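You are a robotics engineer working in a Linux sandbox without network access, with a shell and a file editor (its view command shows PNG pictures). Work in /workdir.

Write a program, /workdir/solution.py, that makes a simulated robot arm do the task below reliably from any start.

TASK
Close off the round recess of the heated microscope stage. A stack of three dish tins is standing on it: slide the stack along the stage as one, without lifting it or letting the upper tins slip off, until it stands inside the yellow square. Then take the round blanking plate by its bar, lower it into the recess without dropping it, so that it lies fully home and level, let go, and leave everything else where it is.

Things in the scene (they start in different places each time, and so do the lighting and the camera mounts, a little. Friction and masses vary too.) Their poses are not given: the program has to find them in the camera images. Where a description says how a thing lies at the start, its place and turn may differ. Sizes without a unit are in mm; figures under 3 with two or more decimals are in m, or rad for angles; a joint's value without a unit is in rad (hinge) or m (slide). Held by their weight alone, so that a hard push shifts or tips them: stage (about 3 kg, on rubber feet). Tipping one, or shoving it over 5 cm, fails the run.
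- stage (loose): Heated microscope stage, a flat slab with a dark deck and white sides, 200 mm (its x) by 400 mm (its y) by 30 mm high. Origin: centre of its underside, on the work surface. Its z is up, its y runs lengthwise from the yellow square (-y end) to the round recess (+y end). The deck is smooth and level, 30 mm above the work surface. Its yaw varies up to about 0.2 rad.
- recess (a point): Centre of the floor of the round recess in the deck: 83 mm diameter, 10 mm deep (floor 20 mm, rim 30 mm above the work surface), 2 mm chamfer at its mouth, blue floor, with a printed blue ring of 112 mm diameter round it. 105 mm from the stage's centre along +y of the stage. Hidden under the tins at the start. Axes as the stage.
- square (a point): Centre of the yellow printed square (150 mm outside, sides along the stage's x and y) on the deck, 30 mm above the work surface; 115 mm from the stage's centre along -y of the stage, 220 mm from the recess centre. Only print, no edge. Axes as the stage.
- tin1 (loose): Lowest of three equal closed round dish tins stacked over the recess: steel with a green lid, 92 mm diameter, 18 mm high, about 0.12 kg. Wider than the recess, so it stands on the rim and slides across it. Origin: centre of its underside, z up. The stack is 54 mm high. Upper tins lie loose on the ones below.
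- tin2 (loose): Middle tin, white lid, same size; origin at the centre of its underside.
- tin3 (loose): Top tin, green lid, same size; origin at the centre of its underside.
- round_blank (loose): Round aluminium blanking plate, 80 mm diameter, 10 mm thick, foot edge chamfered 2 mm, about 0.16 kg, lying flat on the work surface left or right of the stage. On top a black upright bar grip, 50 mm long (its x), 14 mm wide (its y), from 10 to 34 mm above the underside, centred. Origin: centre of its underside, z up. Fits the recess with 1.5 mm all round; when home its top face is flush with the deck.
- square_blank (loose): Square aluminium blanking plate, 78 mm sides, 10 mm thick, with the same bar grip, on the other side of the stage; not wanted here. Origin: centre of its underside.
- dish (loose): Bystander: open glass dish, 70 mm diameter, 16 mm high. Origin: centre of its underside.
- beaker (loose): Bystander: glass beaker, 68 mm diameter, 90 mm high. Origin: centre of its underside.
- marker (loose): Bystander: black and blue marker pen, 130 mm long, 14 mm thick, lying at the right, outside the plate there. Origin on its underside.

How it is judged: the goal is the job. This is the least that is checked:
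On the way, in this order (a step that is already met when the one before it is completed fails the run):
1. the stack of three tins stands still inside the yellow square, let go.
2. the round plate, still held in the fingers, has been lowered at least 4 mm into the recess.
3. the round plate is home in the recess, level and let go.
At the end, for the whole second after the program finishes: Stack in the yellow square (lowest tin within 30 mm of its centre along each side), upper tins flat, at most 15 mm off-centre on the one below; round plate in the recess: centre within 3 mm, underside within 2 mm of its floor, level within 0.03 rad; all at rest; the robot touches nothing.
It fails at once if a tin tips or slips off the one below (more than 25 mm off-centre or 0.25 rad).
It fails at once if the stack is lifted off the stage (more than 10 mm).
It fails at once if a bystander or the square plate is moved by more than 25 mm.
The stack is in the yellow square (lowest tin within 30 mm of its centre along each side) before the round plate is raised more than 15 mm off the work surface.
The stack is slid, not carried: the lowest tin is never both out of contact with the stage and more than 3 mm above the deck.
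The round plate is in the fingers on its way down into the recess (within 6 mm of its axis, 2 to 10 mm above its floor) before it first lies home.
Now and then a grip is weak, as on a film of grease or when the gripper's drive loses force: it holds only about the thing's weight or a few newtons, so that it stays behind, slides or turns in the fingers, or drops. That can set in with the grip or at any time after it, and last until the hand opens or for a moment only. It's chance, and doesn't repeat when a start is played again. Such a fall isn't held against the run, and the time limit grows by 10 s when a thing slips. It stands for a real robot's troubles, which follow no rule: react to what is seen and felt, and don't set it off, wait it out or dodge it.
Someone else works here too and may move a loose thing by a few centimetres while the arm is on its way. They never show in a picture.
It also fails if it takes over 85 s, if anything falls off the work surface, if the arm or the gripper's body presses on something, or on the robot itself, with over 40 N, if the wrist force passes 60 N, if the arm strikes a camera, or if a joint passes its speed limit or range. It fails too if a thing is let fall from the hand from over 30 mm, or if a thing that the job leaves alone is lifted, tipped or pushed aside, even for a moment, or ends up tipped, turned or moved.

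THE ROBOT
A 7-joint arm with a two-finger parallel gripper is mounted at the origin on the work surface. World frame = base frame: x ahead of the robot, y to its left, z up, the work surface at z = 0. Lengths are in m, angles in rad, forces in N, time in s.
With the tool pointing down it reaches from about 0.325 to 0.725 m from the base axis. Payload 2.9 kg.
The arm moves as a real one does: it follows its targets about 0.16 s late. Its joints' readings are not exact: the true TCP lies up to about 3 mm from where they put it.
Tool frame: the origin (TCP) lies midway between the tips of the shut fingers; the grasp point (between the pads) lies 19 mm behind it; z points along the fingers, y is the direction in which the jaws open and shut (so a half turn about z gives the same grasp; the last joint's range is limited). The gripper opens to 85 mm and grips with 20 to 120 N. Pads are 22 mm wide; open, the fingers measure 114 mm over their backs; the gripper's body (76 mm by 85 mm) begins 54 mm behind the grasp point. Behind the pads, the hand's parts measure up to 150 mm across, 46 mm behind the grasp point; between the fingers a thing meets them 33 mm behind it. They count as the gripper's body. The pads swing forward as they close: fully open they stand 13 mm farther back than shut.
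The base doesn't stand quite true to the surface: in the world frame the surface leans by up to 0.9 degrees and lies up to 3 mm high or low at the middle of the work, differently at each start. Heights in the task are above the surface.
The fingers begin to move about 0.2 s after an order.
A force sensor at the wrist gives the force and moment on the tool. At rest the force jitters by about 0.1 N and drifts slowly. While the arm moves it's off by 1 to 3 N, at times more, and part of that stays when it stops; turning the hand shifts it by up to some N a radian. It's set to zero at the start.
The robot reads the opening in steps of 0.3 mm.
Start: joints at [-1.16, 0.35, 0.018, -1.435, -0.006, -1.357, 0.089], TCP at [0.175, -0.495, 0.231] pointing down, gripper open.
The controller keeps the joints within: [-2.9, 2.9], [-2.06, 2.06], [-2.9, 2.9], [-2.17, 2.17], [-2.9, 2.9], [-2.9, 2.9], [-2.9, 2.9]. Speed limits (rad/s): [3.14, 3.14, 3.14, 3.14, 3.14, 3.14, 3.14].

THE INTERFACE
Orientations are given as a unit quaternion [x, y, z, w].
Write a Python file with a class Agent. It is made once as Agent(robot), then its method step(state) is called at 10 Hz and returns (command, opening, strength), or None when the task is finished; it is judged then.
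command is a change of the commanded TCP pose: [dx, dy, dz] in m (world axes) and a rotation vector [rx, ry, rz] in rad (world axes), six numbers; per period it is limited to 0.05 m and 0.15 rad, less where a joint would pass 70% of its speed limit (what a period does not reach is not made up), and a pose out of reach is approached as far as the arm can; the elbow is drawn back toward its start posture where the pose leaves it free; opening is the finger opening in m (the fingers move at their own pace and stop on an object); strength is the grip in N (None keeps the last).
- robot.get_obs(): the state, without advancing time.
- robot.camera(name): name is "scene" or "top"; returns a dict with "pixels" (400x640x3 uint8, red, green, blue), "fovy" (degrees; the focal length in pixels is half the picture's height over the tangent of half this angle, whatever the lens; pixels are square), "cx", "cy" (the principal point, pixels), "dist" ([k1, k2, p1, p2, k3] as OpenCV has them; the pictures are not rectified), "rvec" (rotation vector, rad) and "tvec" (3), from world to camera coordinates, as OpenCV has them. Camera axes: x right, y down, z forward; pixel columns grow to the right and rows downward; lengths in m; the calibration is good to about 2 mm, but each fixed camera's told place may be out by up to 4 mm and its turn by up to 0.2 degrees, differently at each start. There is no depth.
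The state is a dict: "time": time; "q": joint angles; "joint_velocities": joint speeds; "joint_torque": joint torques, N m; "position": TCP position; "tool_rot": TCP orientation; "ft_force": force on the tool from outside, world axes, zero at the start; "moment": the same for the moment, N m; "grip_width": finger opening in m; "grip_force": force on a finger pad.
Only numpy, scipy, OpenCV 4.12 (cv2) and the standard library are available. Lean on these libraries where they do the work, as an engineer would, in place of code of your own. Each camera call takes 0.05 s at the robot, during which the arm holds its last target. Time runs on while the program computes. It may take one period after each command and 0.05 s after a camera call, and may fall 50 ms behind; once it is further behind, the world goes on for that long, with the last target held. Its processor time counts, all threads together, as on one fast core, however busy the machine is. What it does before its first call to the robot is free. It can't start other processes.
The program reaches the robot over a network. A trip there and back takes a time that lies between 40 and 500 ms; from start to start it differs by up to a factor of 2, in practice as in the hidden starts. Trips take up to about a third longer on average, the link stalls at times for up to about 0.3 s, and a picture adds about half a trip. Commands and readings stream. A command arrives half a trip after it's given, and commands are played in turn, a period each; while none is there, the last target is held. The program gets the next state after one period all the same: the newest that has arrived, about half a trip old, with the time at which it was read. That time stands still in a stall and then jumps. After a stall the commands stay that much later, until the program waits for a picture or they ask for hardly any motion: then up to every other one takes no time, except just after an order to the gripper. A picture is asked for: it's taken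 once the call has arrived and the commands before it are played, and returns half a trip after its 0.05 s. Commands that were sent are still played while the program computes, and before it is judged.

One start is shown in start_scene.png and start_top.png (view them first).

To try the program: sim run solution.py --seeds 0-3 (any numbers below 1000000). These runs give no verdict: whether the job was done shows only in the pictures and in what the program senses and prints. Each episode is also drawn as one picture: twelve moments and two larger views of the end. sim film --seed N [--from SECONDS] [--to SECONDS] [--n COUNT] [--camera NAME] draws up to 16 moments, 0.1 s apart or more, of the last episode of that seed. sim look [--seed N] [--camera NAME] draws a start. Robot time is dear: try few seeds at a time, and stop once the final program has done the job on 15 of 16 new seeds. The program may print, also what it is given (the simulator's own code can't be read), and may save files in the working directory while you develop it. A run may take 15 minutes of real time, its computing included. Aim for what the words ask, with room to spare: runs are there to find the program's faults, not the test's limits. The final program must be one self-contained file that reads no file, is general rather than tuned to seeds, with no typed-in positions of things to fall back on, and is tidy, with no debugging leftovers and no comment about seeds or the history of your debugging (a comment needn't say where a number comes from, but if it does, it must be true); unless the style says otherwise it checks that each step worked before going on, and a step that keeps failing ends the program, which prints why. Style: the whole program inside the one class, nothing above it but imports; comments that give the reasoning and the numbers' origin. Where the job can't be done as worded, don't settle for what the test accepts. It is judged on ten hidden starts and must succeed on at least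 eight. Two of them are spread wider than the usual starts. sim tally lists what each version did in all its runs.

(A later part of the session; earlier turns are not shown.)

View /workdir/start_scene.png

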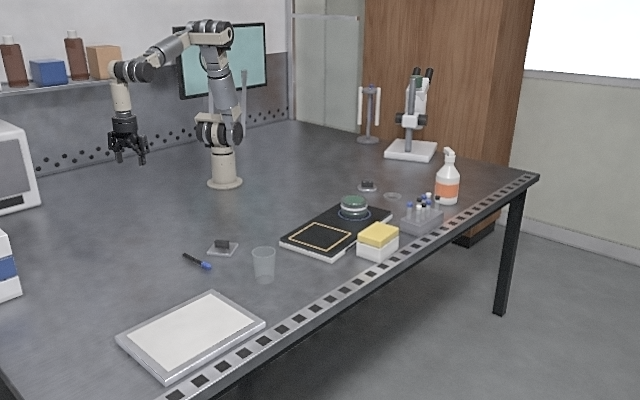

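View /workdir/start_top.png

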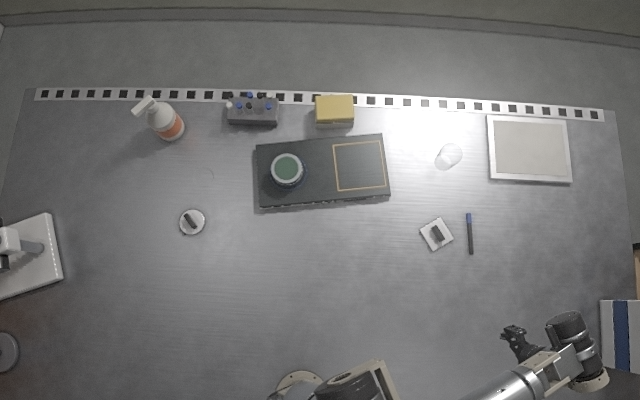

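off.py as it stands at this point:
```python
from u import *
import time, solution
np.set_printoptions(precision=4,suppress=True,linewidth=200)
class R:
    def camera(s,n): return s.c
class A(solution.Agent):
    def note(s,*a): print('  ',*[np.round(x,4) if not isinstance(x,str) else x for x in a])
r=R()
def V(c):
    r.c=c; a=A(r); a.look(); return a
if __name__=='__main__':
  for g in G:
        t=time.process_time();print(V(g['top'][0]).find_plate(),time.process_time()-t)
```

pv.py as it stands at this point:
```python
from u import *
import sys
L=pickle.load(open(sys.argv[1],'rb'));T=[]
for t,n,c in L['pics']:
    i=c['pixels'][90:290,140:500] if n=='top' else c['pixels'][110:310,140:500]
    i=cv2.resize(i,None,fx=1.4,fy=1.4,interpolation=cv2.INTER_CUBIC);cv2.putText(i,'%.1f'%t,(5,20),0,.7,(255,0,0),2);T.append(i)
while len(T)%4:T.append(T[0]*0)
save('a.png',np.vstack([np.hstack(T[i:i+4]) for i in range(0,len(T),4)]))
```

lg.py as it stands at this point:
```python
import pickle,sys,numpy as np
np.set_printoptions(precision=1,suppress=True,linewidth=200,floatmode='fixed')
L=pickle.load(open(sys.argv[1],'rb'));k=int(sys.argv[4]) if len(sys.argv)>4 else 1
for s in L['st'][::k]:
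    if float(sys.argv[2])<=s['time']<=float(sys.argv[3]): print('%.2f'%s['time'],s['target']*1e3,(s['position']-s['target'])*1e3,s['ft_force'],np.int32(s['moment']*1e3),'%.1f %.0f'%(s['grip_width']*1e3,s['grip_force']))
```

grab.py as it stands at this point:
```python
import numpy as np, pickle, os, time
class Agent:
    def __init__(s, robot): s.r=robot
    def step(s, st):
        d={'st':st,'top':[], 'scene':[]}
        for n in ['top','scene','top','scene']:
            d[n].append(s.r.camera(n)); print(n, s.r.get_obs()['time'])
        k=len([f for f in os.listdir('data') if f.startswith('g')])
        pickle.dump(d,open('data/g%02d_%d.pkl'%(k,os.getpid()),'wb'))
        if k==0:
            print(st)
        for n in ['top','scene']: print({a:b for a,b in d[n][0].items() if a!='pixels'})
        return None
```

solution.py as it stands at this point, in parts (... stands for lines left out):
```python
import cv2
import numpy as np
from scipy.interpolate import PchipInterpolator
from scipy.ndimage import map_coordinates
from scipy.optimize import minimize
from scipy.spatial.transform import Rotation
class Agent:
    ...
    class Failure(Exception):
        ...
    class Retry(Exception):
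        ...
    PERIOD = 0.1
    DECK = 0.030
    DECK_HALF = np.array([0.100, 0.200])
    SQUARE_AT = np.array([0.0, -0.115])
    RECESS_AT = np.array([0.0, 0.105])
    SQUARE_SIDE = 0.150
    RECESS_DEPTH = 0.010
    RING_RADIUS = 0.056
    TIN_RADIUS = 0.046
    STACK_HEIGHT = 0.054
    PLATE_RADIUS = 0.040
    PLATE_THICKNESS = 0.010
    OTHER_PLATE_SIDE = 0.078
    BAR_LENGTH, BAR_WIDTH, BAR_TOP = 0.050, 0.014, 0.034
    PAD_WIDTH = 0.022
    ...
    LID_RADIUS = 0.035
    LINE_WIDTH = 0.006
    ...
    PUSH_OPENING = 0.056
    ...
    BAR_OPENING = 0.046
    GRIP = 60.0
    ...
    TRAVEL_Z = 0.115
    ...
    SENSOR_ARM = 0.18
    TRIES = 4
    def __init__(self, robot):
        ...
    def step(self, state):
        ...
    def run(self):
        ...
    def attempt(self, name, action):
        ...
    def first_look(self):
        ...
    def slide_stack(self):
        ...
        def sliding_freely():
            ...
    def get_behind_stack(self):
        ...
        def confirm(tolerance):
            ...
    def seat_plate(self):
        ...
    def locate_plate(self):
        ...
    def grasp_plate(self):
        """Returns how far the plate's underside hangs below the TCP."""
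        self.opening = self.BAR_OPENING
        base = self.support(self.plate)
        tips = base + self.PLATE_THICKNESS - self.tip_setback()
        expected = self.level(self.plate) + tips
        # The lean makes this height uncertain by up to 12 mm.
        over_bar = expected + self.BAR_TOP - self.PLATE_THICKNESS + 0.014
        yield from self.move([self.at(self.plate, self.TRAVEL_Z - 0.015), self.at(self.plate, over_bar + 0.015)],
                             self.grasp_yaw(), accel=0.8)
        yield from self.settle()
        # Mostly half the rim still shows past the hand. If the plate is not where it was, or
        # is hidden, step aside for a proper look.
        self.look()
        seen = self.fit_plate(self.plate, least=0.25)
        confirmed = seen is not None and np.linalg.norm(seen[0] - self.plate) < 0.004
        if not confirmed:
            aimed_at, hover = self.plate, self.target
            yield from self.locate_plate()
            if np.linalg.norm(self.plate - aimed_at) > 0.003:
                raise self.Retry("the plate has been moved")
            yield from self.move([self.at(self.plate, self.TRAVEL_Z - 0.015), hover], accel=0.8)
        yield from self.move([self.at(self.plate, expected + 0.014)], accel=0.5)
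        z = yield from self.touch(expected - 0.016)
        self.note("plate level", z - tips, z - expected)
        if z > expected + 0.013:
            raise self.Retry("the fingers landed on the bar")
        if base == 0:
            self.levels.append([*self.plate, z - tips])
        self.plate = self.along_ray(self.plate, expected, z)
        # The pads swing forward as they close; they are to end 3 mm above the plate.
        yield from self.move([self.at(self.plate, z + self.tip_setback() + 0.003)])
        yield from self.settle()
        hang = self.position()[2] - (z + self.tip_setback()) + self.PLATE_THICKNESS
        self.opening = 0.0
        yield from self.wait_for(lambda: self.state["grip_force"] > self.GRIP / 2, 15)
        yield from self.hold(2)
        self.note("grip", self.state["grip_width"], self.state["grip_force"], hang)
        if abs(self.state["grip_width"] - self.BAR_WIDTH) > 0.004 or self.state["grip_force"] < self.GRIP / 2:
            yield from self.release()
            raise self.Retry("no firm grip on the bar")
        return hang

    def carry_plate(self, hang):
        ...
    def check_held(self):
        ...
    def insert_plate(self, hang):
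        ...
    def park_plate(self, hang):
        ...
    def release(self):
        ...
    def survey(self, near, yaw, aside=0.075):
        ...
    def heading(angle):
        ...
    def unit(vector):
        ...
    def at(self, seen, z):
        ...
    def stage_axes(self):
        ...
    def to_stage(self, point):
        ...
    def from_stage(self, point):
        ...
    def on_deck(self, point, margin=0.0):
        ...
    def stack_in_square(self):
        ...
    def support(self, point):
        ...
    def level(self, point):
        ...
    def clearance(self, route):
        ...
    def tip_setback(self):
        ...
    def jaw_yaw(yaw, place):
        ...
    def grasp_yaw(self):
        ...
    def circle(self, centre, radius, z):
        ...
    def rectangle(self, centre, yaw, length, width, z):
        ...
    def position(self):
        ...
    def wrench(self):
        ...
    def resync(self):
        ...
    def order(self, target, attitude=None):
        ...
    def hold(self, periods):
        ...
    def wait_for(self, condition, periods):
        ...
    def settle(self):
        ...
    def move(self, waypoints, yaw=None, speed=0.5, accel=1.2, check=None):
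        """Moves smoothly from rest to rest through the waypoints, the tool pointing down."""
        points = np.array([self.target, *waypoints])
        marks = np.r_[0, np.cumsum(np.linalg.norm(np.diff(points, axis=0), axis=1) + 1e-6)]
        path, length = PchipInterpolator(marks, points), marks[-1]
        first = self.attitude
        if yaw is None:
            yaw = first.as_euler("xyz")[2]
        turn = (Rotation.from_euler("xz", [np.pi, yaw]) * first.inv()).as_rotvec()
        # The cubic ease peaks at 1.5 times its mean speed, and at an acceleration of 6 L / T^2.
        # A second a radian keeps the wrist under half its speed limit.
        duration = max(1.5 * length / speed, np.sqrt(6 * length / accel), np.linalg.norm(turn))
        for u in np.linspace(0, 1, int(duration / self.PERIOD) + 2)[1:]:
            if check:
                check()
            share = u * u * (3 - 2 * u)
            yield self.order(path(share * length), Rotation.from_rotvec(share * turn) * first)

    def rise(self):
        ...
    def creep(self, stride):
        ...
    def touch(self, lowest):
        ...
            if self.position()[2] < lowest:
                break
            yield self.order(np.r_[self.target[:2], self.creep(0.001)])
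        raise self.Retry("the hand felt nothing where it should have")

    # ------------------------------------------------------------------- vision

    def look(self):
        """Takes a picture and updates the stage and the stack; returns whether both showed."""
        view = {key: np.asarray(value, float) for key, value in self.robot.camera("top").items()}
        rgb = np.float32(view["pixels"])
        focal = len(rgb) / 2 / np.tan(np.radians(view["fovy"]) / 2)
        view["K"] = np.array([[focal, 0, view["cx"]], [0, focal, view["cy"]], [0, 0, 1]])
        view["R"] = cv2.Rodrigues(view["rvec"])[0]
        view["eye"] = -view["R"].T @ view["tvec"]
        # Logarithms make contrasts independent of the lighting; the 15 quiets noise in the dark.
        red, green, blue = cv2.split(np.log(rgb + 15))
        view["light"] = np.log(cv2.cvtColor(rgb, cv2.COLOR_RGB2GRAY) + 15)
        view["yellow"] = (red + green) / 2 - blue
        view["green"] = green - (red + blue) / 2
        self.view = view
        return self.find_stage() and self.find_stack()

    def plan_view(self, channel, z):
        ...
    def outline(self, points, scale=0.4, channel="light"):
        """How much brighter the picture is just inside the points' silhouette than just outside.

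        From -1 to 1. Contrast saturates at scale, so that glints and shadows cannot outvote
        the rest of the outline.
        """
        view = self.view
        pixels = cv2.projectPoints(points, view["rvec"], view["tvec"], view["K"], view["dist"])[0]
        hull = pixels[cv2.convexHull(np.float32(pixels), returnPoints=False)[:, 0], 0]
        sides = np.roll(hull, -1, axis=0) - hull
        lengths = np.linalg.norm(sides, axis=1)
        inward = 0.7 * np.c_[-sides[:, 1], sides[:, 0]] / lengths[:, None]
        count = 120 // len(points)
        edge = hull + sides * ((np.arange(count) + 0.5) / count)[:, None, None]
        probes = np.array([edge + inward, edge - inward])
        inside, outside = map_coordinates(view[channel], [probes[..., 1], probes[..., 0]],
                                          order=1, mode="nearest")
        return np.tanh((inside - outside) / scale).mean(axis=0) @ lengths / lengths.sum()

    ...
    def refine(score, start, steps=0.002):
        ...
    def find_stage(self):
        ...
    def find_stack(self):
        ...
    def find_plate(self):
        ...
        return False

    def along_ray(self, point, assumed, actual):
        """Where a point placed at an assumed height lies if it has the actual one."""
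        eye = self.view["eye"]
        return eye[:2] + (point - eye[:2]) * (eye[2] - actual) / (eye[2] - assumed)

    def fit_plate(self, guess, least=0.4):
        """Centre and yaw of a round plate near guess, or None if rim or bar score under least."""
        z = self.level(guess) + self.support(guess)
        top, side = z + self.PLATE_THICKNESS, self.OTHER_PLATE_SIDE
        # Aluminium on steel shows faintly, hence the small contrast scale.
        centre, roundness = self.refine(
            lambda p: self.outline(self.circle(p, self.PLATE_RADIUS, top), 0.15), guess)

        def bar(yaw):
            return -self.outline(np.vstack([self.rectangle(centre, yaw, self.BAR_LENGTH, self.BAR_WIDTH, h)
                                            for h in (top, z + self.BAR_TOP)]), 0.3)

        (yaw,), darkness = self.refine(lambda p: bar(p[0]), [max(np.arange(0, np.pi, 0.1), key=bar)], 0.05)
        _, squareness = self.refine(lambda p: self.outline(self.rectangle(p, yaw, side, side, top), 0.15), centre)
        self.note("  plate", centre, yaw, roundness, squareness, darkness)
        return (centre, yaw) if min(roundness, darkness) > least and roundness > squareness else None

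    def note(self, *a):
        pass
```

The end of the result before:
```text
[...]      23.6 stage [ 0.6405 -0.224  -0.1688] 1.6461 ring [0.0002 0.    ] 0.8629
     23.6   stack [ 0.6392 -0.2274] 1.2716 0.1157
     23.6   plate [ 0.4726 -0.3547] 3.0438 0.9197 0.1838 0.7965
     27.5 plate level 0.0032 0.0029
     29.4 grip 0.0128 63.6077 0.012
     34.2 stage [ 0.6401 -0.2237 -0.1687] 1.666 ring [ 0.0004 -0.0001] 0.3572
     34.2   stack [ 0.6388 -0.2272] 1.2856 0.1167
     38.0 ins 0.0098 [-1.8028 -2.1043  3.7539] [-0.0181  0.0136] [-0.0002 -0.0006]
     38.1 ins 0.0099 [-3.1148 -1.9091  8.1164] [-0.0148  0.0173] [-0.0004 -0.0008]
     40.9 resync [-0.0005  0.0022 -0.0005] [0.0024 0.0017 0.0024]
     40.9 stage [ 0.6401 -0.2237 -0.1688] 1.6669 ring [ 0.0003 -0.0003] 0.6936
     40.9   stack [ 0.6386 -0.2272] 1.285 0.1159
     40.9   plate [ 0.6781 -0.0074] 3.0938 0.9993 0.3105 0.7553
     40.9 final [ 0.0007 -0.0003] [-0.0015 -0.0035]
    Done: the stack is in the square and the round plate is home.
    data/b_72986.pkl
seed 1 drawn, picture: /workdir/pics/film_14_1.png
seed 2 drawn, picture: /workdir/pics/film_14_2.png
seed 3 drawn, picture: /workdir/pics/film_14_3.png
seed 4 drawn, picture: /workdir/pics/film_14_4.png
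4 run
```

```bash
cd /workdir; python3 - <<'E'
from off import *
from scipy.spatial.transform import Rotation as Ro
L=pickle.load(open('data/b_84383.pkl','rb'))
for s in L['st'][::12]: print('%.1f'%s['time'],s['position'],s['q'],Ro.from_quat(s['tool_rot']).as_euler('xyz')[2])
E
sim film --seed 1 --from 14.5 --to 18.8 --n 12; python3 pv.py data/b_72986.pkl; ls pics; python3 lg.py data/b_03010.pkl 30.5 37 2
```

View /workdir/pics/film_14_1.png

View /workdir/a.png

```text
0.0 [ 0.1743 -0.4931  0.2259] [-1.1639  0.3548  0.0222 -1.4414 -0.0061 -1.3561  0.0903] -1.231953238107521
1.4 [ 0.2524 -0.333   0.208 ] [-0.9271  0.1035  0.1203 -1.8064 -0.0119 -1.2322 -0.2081] -0.5953379897570525
2.6 [0.4569 0.1    0.1452] [-0.1381  0.2264  0.5348 -1.8536 -0.1271 -1.0937 -0.664 ] 1.1078971545290879
3.8 [0.5384 0.2709 0.1205] [ 0.2018  0.5545  0.5028 -1.4589 -0.2687 -1.1935 -1.0173] 1.756434537062806
5.2 [0.5376 0.2745 0.0398] [ 0.3397  0.6557  0.3091 -1.4965 -0.2162 -1.0229 -1.0539] 1.755303527575538
6.4 [0.5372 0.2761 0.0363] [ 0.4064  0.6695  0.2134 -1.474  -0.1509 -1.0134 -1.1026] 1.7574487835133874
7.6 [0.5378 0.2746 0.0244] [ 0.4487  0.6929  0.1471 -1.4666 -0.1096 -0.9897 -1.1323] 1.7547622378247358
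8.8 [0.5378 0.2746 0.0321] [ 0.4729  0.6885  0.1104 -1.4514 -0.0804 -1.0056 -1.1539] 1.7552258058330645
10.2 [0.5425 0.2521 0.0324] [ 0.4547  0.6812  0.0816 -1.4649 -0.0585 -0.9971 -1.2052] 1.7550995131914837
picture: /workdir/pics/part_0_1.png
film_10_0.png
film_10_1.png
film_14_1.png
film_14_2.png
film_14_3.png
film_14_4.png
part_0_1.png
30.58 [626.0  -7.0  57.4] [-6.0  8.5  1.8] [ 0.3 -0.7 -1.4] [-15 -29  -1] 12.5 63
30.79 [626.0  -7.0  57.4] [-0.9  1.3  0.6] [ 0.1  0.0 -1.1] [-1 -8 -1] 12.5 63
30.98 [626.0  -7.0  57.4] [-0.1  0.8  0.3] [-0.1  0.0 -1.2] [ 11 -19 -13] 12.5 63
31.36 [625.6  -7.2  54.2] [0.6 0.5 3.4] [ 0.1  0.0 -1.5] [ 17 -15  -9] 12.5 63
31.56 [625.0  -7.6  49.3] [1.3 0.5 8.0] [-0.3  0.1 -1.3] [19  6  7] 12.5 63
31.76 [624.9  -7.7  48.4] [1.9 0.3 4.8] [ 0.1 -0.7 -1.6] [15 -4  2] 12.5 63
31.95 [624.9  -7.7  48.4] [0.7 0.1 1.3] [ 0.2 -0.1 -1.6] [12 -2 -7] 12.5 63
32.16 [624.9  -7.7  48.4] [0.3 0.0 0.5] [ 0.2 -0.0 -1.5] [ 14 -14   3] 12.5 63
32.35 [624.9  -7.7  48.4] [0.1 0.1 0.1] [-0.0  0.0 -1.6] [-1 -4  4] 12.5 63
32.56 [624.9  -7.7  46.8] [0.0 0.1 1.4] [ 0.0 -0.1 -1.5] [ 13  -8 -15] 12.5 63
32.76 [624.9  -7.7  45.2] [0.1 0.0 2.6] [-0.1 -0.0 -1.4] [23  0  5] 12.5 63
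32.96 [624.9  -7.7  43.6] [0.3 0.0 3.3] [ 0.2 -0.2 -1.3] [ 19 -17  11] 12.5 63
33.14 [624.9  -7.7  42.0] [0.2 0.0 3.0] [-0.1  0.0 -1.1] [ 14 -10   5] 12.5 63
33.35 [624.9  -7.7  40.4] [0.1 0.0 2.8] [ 0.1 -0.3 -1.3] [ 15 -14  -1] 12.5 63
33.55 [624.9  -7.7  38.8] [0.1 0.0 2.8] [ 0.2 -0.3 -1.3] [ 15 -12   9] 12.5 63
33.74 [624.9  -7.7  37.2] [0.3 0.0 2.9] [ 0.4  0.4 -1.0] [ 28 -57  18] 12.5 63
33.96 [624.9  -7.7  35.6] [0.8 1.4 3.0] [ 1.8 -0.4 -1.3] [ -83 -357    8] 12.5 63
34.15 [625.2  -7.6  34.0] [0.6 1.3 3.1] [ 2.9  0.1 -0.8] [  67 -547    6] 12.5 63
34.36 [625.8  -7.6  32.4] [0.0 1.2 3.0] [ 3.8  0.5 -0.4] [ 111 -706    5] 12.5 63
34.56 [626.4  -7.6  30.8] [-0.5  1.2  2.8] [ 3.9  0.3 -0.6] [  32 -719   13] 12.5 63
34.75 [627.0  -7.6  29.2] [-1.0  1.2  2.6] [ 3.8  0.2 -0.4] [  62 -726   21] 12.5 63
34.96 [626.0  -6.4  31.3] [ 0.0 -0.1 -0.1] [ 0.4  2.2 10.8] [ 431 -207   14] 12.5 65
35.15 [626.0  -6.4  31.3] [ 0.0 -0.0 -0.1] [-0.0  1.5 10.8] [ 350 -178   58] 12.5 65
35.36 [626.0  -6.4  31.3] [ 0.0 -0.1 -0.1] [-0.5  1.3 10.8] [361 -99  38] 12.5 65
35.56 [626.0  -6.4  31.3] [-0.9 -0.1 -1.2] [-0.3  0.4 -0.1] [ 22  32 -13] 18.4 0
35.75 [626.0  -6.4  34.9] [-1.1 -0.5 -4.6] [ 0.5 -0.6  1.2] [ -2  -1 -13] 45.4 0
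35.95 [626.0  -6.4  57.8] [ -1.0   0.0 -27.6] [ 0.1 -0.0  1.1] [ 2 -8  5] 46.0 0
36.15 [626.0  -6.4  88.5] [ -2.9  -0.2 -47.4] [-0.3  0.0 -0.1] [-4 13  6] 46.0 0
36.36 [626.0  -6.4 111.4] [ -0.2  -0.2 -38.8] [0.3 0.1 0.5] [ 9  0 -3] 46.0 0
36.56 [625.7  -1.1 115.0] [  0.6  -5.4 -14.7] [0.0 0.2 0.7] [8 5 5] 46.0 0
36.75 [624.3  29.2 115.0] [  1.8 -35.1  -2.2] [-0.0 -0.4  0.6] [ 1  4 -4] 46.0 0
36.95 [622.9  59.5 115.0] [  1.8 -57.7   0.5] [ 0.2 -2.1  0.7] [-118    8  -16] 46.0 0
```

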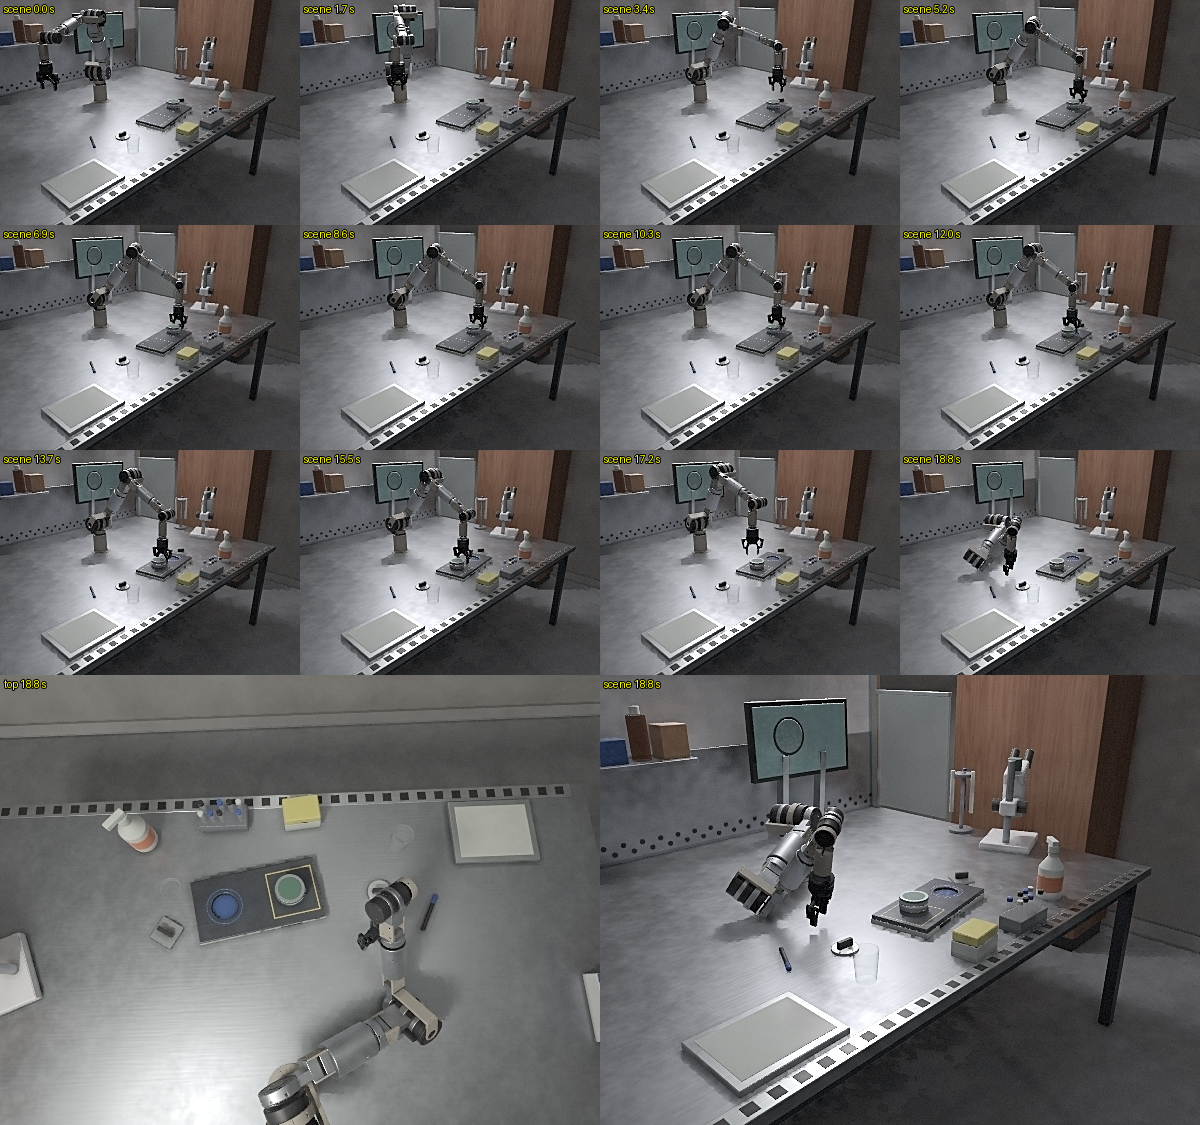

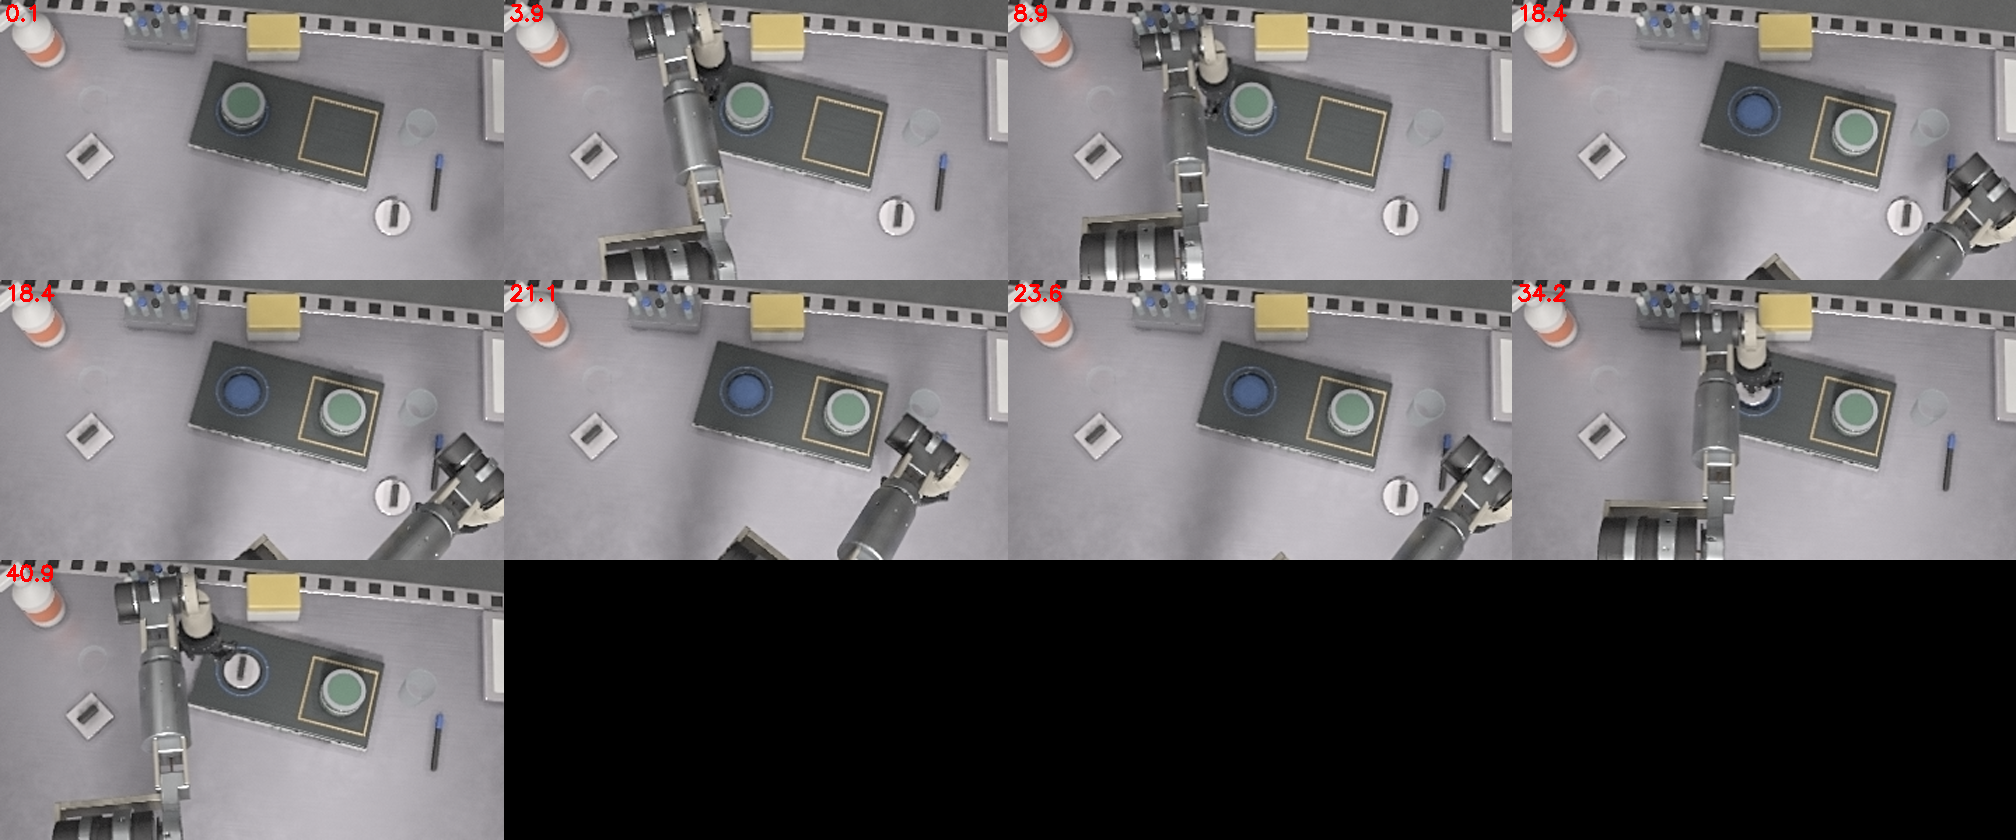

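```bash
cd /workdir; python3 - <<'E'
s=open('solution.py').read()
def rep(a,b):
    global s
    assert s.count(a)==1,a
    s=s.replace(a,b)
rep('''        first = self.attitude
        if yaw is None:
            yaw = first.as_euler("xyz")[2]
        turn = (Rotation.from_euler("xz", [np.pi, yaw]) * first.inv()).as_rotvec()
''','''        # The yaw is not wrapped: the shorter way round may run the last joint into its stop.
        down = Rotation.from_euler("x", np.pi)
        angles = (self.attitude * down.inv()).as_euler("xyz")
        turn = np.array([0, 0, angles[2] if yaw is None else yaw]) - angles
''')
rep("Rotation.from_rotvec(share * turn) * first)",'Rotation.from_euler("xyz", angles + share * turn) * down)')
i=s.index("        # The lean makes this height"); j=s.index("        yield from self.move([self.at(self.plate, expected + 0.014)]")
s=s[:i]+'''        # Over the plate the arm hides it from above, so the scene camera keeps watch.
        before = self.picture("scene")
        over_bar = expected + self.BAR_TOP - self.PLATE_THICKNESS + 0.030
        yield from self.move([self.at(self.plate, self.TRAVEL_Z - 0.010), self.at(self.plate, over_bar)],
                             self.grasp_yaw(), accel=0.8)
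        yield from self.settle()
        if self.plate_moved(before, self.picture("scene")):
            raise self.Retry("the plate has been moved")
        # The lean makes the plate's height uncertain by up to 12 mm.
'''+s[j:]
rep('''    def look(self):
        """Takes a picture and updates the stage and the stack; returns whether both showed."""
        view = {key: np.asarray(value, float) for key, value in self.robot.camera("top").items()}''',
'''    def look(self):
        """Takes a picture and updates the stage and the stack; returns whether both showed."""
        self.view = self.picture("top")
        return self.find_stage() and self.find_stack()

    def picture(self, camera):
        view = {key: np.asarray(value, float) for key, value in self.robot.camera(camera).items()}''')
rep('''        self.view = view
        return self.find_stage() and self.find_stack()
''','''        return view

    @staticmethod
    def project(view, points):
        return cv2.projectPoints(points, view["rvec"], view["tvec"], view["K"], view["dist"])[0][:, 0]
''')
rep('''        view = self.view
        pixels = cv2.projectPoints(points, view["rvec"], view["tvec"], view["K"], view["dist"])[0]
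        hull = pixels[cv2.convexHull(np.float32(pixels), returnPoints=False)[:, 0], 0]''',
'''        pixels = self.project(self.view, points)
        hull = pixels[cv2.convexHull(np.float32(pixels), returnPoints=False)[:, 0]]''')
rep("map_coordinates(view[channel]","map_coordinates(self.view[channel]")
rep('''guess, least=0.4):
        """Centre and yaw of a round plate near guess, or None if rim or bar score under least."""''','''guess):
        """Centre and yaw of the round plate near guess, or None if that is something else."""''')
rep("> least and","> 0.35 and")
rep('''    def note(self''','''    def plate_moved(self, before, after):
        """Whether the bar has shifted between two scene pictures; a pixel is 4 to 10 mm there."""
        z = self.level(self.plate) + self.support(self.plate) + self.BAR_TOP / 2
        centre = tuple(self.project(before, np.array([[*self.plate, z]]))[0])
        bar = cv2.getRectSubPix(before["light"], (19, 11), centre)
        around = cv2.getRectSubPix(after["light"], (19 + 30, 11 + 12), centre)
        match = cv2.matchTemplate(around, bar, cv2.TM_CCOEFF_NORMED)
        self.note("match", match[6, 15], match.max())
        return match.max() > match[6, 15] + 0.1

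    def note(self''')
open('solution.py','w').write(s)
E
cat > grab.py <<'E'
import pickle, os
class Agent:
    def __init__(s, robot): s.r=robot
    def step(s, st):
        c=s.r.camera('top')
        pickle.dump({'top':[c]},open('data/g9_%05d.pkl'%(abs(c['tvec'][1])*1e8%1e5),'wb')); print('%05d'%(abs(c['tvec'][1])*1e8%1e5))
E
sim run grab.py --seeds 8-39 | grep -E '^seed|^    [0-9]' | paste - - | awk '{printf "%s%s ",$2,$NF}' | tee seeds.txt; echo
python3 - <<'E'
from off import *
T=[]
for f,g in zip(sorted(glob.glob('data/g*')),G):
    N=[];A.note=lambda s,*x:N.append(x)
    a=V(g['top'][0]);ok=a.find_plate()
    print(f[6:13],a.square,round(a.stage_yaw,2),np.array([N[0][2],N[0][5],N[1][2],N[1][3]]).round(2),(a.to_stage(a.stack)-a.RECESS_AT),ok,len(N)-2,a.plate,np.round(N[-1][3:],2))
    if ok:
        p=a.plate;T.append(ortho(g['top'][0],.01,p[0]-.08,p[0]+.08,p[1]-.08,p[1]+.08,.001)[:159,:159])
    else: T.append(T[0]*0)
save('a.png',np.vstack([np.hstack(T[i:i+10]) for i in range(0,40,10)]))
T=[]
for f in ['b_00919','b_03010','b_72986','a_28836']:
    c=[c for t,n,c in pickle.load(open('data/%s.pkl'%f,'rb'))['pics'] if n=='top'][-1];p=V(c).recess
    T.append(ortho(c,.03,p[0]-.07,p[0]+.07,p[1]-.07,p[1]+.07,.0003)[:460,:460])
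save('b.png',np.hstack(T))
E
```

View /workdir/a.png

View /workdir/b.png

```text
8:42469 9:25560 10:38014 11:43897 12:10189 13:06460 14:29484 15:50226 16:91294 17:96576 18:14264 19:44829 20:62056 21:76083 22:96441 23:33544 24:89565 25:01953 26:89810 27:64702 28:05925 29:21860 30:78483 31:61610 32:42174 33:68625 34:41142 35:79690 36:81804 37:93660 38:95039 39:47725 
00_867. [ 0.5911 -0.0138] 0.18 [1.7  0.63 1.21 0.14] [-0.0007 -0.0016] True 1 [ 0.5835 -0.2954] [0.89 0.08 0.84]
01_869. [ 0.4989 -0.1214] -0.16 [1.85 0.68 1.35 0.13] [0.0014 0.0005] True 1 [ 0.3868 -0.445 ] [0.92 0.13 0.77]
02_868. [ 0.6322 -0.231 ] 0.03 [1.81 0.64 1.34 0.14] [-0.0046 -0.0006] True 1 [0.4476 0.3362] [0.84 0.1  0.92]
03_871. [ 0.5373 -0.0341] -0.2 [1.8  0.73 1.42 0.14] [-0.0012  0.0022] True 1 [0.4178 0.3032] [0.93 0.16 0.85]
04_1525 [ 0.6406 -0.224 ] -0.17 [1.67 0.57 1.3  0.13] [ 0.0027 -0.0022] True 1 [ 0.4726 -0.3548] [0.92 0.18 0.81]
05_1531 [ 0.6452 -0.032 ] -0.05 [1.71 0.47 1.3  0.13] [ 0.0003 -0.0011] True 1 [0.3886 0.3896] [0.88 0.22 0.77]
06_1528 [ 0.5849 -0.0914] -0.09 [1.9  0.92 1.32 0.15] [-0.0013 -0.0037] True 5 [0.3663 0.4427] [0.63 0.07 0.95]
07_1534 [ 0.4684 -0.0783] -0.11 [1.67 0.49 1.32 0.11] [-0.0025  0.0023] True 1 [0.6186 0.3169] [0.88 0.18 0.77]
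9_01953 [ 0.6202 -0.1979] -0.05 [1.03 0.42 1.28 0.13] [ 0.0011 -0.0035] True 1 [ 0.4902 -0.4427] [0.81 0.11 0.75]
9_05925 [0.5017 0.0046] -0.18 [1.61 0.5  1.35 0.11] [-0.0054 -0.0021] True 1 [ 0.5376 -0.4456] [0.78 0.07 0.93]
9_06460 [ 0.5013 -0.0631] -0.09 [1.5  0.12 1.29 0.09] [-0.0042  0.0021] True 1 [ 0.5309 -0.3114] [0.84 0.13 0.76]
9_10189 [ 0.5912 -0.0573] -0.13 [1.78 0.62 1.36 0.11] [-0.0016 -0.001 ] True 1 [0.4968 0.3714] [0.97 0.13 0.92]
9_14264 [ 0.5917 -0.0486] -0.17 [1.75 0.39 1.25 0.13] [0.0016 0.0004] True 1 [0.4431 0.2384] [0.92 0.14 0.65]
9_21860 [ 0.6132 -0.1015] -0.09 [1.63 0.22 1.35 0.1 ] [-0.0029 -0.001 ] True 1 [ 0.4165 -0.3433] [0.92 0.18 0.8 ]
9_25560 [ 0.6805 -0.1706] 0.11 [1.84 0.71 1.32 0.13] [0.0022 0.0032] True 1 [ 0.5002 -0.3005] [0.95 0.17 0.91]
9_29484 [ 0.6512 -0.1728] 0.15 [1.02 0.44 1.33 0.11] [0.0012 0.0011] True 2 [ 0.4206 -0.4189] [0.74 0.06 0.8 ]
9_33544 [ 0.5405 -0.2013] -0.16 [1.12 0.3  1.36 0.13] [0.0016 0.0037] True 1 [0.4542 0.3179] [0.91 0.13 0.81]
9_38014 [ 0.5803 -0.1505] -0.14 [1.72 0.54 1.12 0.12] [-0.0002 -0.0025] True 1 [0.4328 0.3808] [0.93 0.21 0.64]
9_41142 [ 0.5499 -0.1713] 0.06 [1.42 0.23 1.21 0.1 ] [-0.0029  0.0005] True 1 [0.5932 0.3239] [0.92 0.21 0.71]
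9_42174 [ 0.563  -0.1625] -0.07 [1.67 0.39 1.38 0.13] [0.0007 0.0052] True 1 [0.5874 0.2899] [0.92 0.16 0.92]
9_42469 [ 0.5403 -0.0814] 0.11 [1.78 0.84 1.3  0.14] [0.0021 0.0028] True 1 [ 0.4776 -0.3667] [0.87 0.17 0.86]
9_43897 [ 0.6112 -0.0658] -0.19 [1.68 0.64 1.33 0.13] [-0.0037  0.0007] True 1 [0.3818 0.2535] [0.76 0.03 0.67]
9_44829 [ 0.4345 -0.0769] -0.17 [1.58 0.48 1.12 0.11] [-0.0024  0.0032] True 1 [0.3813 0.4155] [0.94 0.21 0.78]
Traceback (most recent call last):
  File "<stdin>", line 5, in <module>
  File "/workdir/solution.py", line 623, in find_plate
    top = self.level(guess) + self.support(guess) + self.PLATE_THICKNESS
                              ~~~~~~~~~~~~^^^^^^^
  File "/workdir/solution.py", line 351, in support
    if np.linalg.norm(point - self.recess) < 0.006:
                      ~~~~~~^~~~~~~~~~~~~
TypeError: unsupported operand type(s) for -: 'float' and 'NoneType'
```

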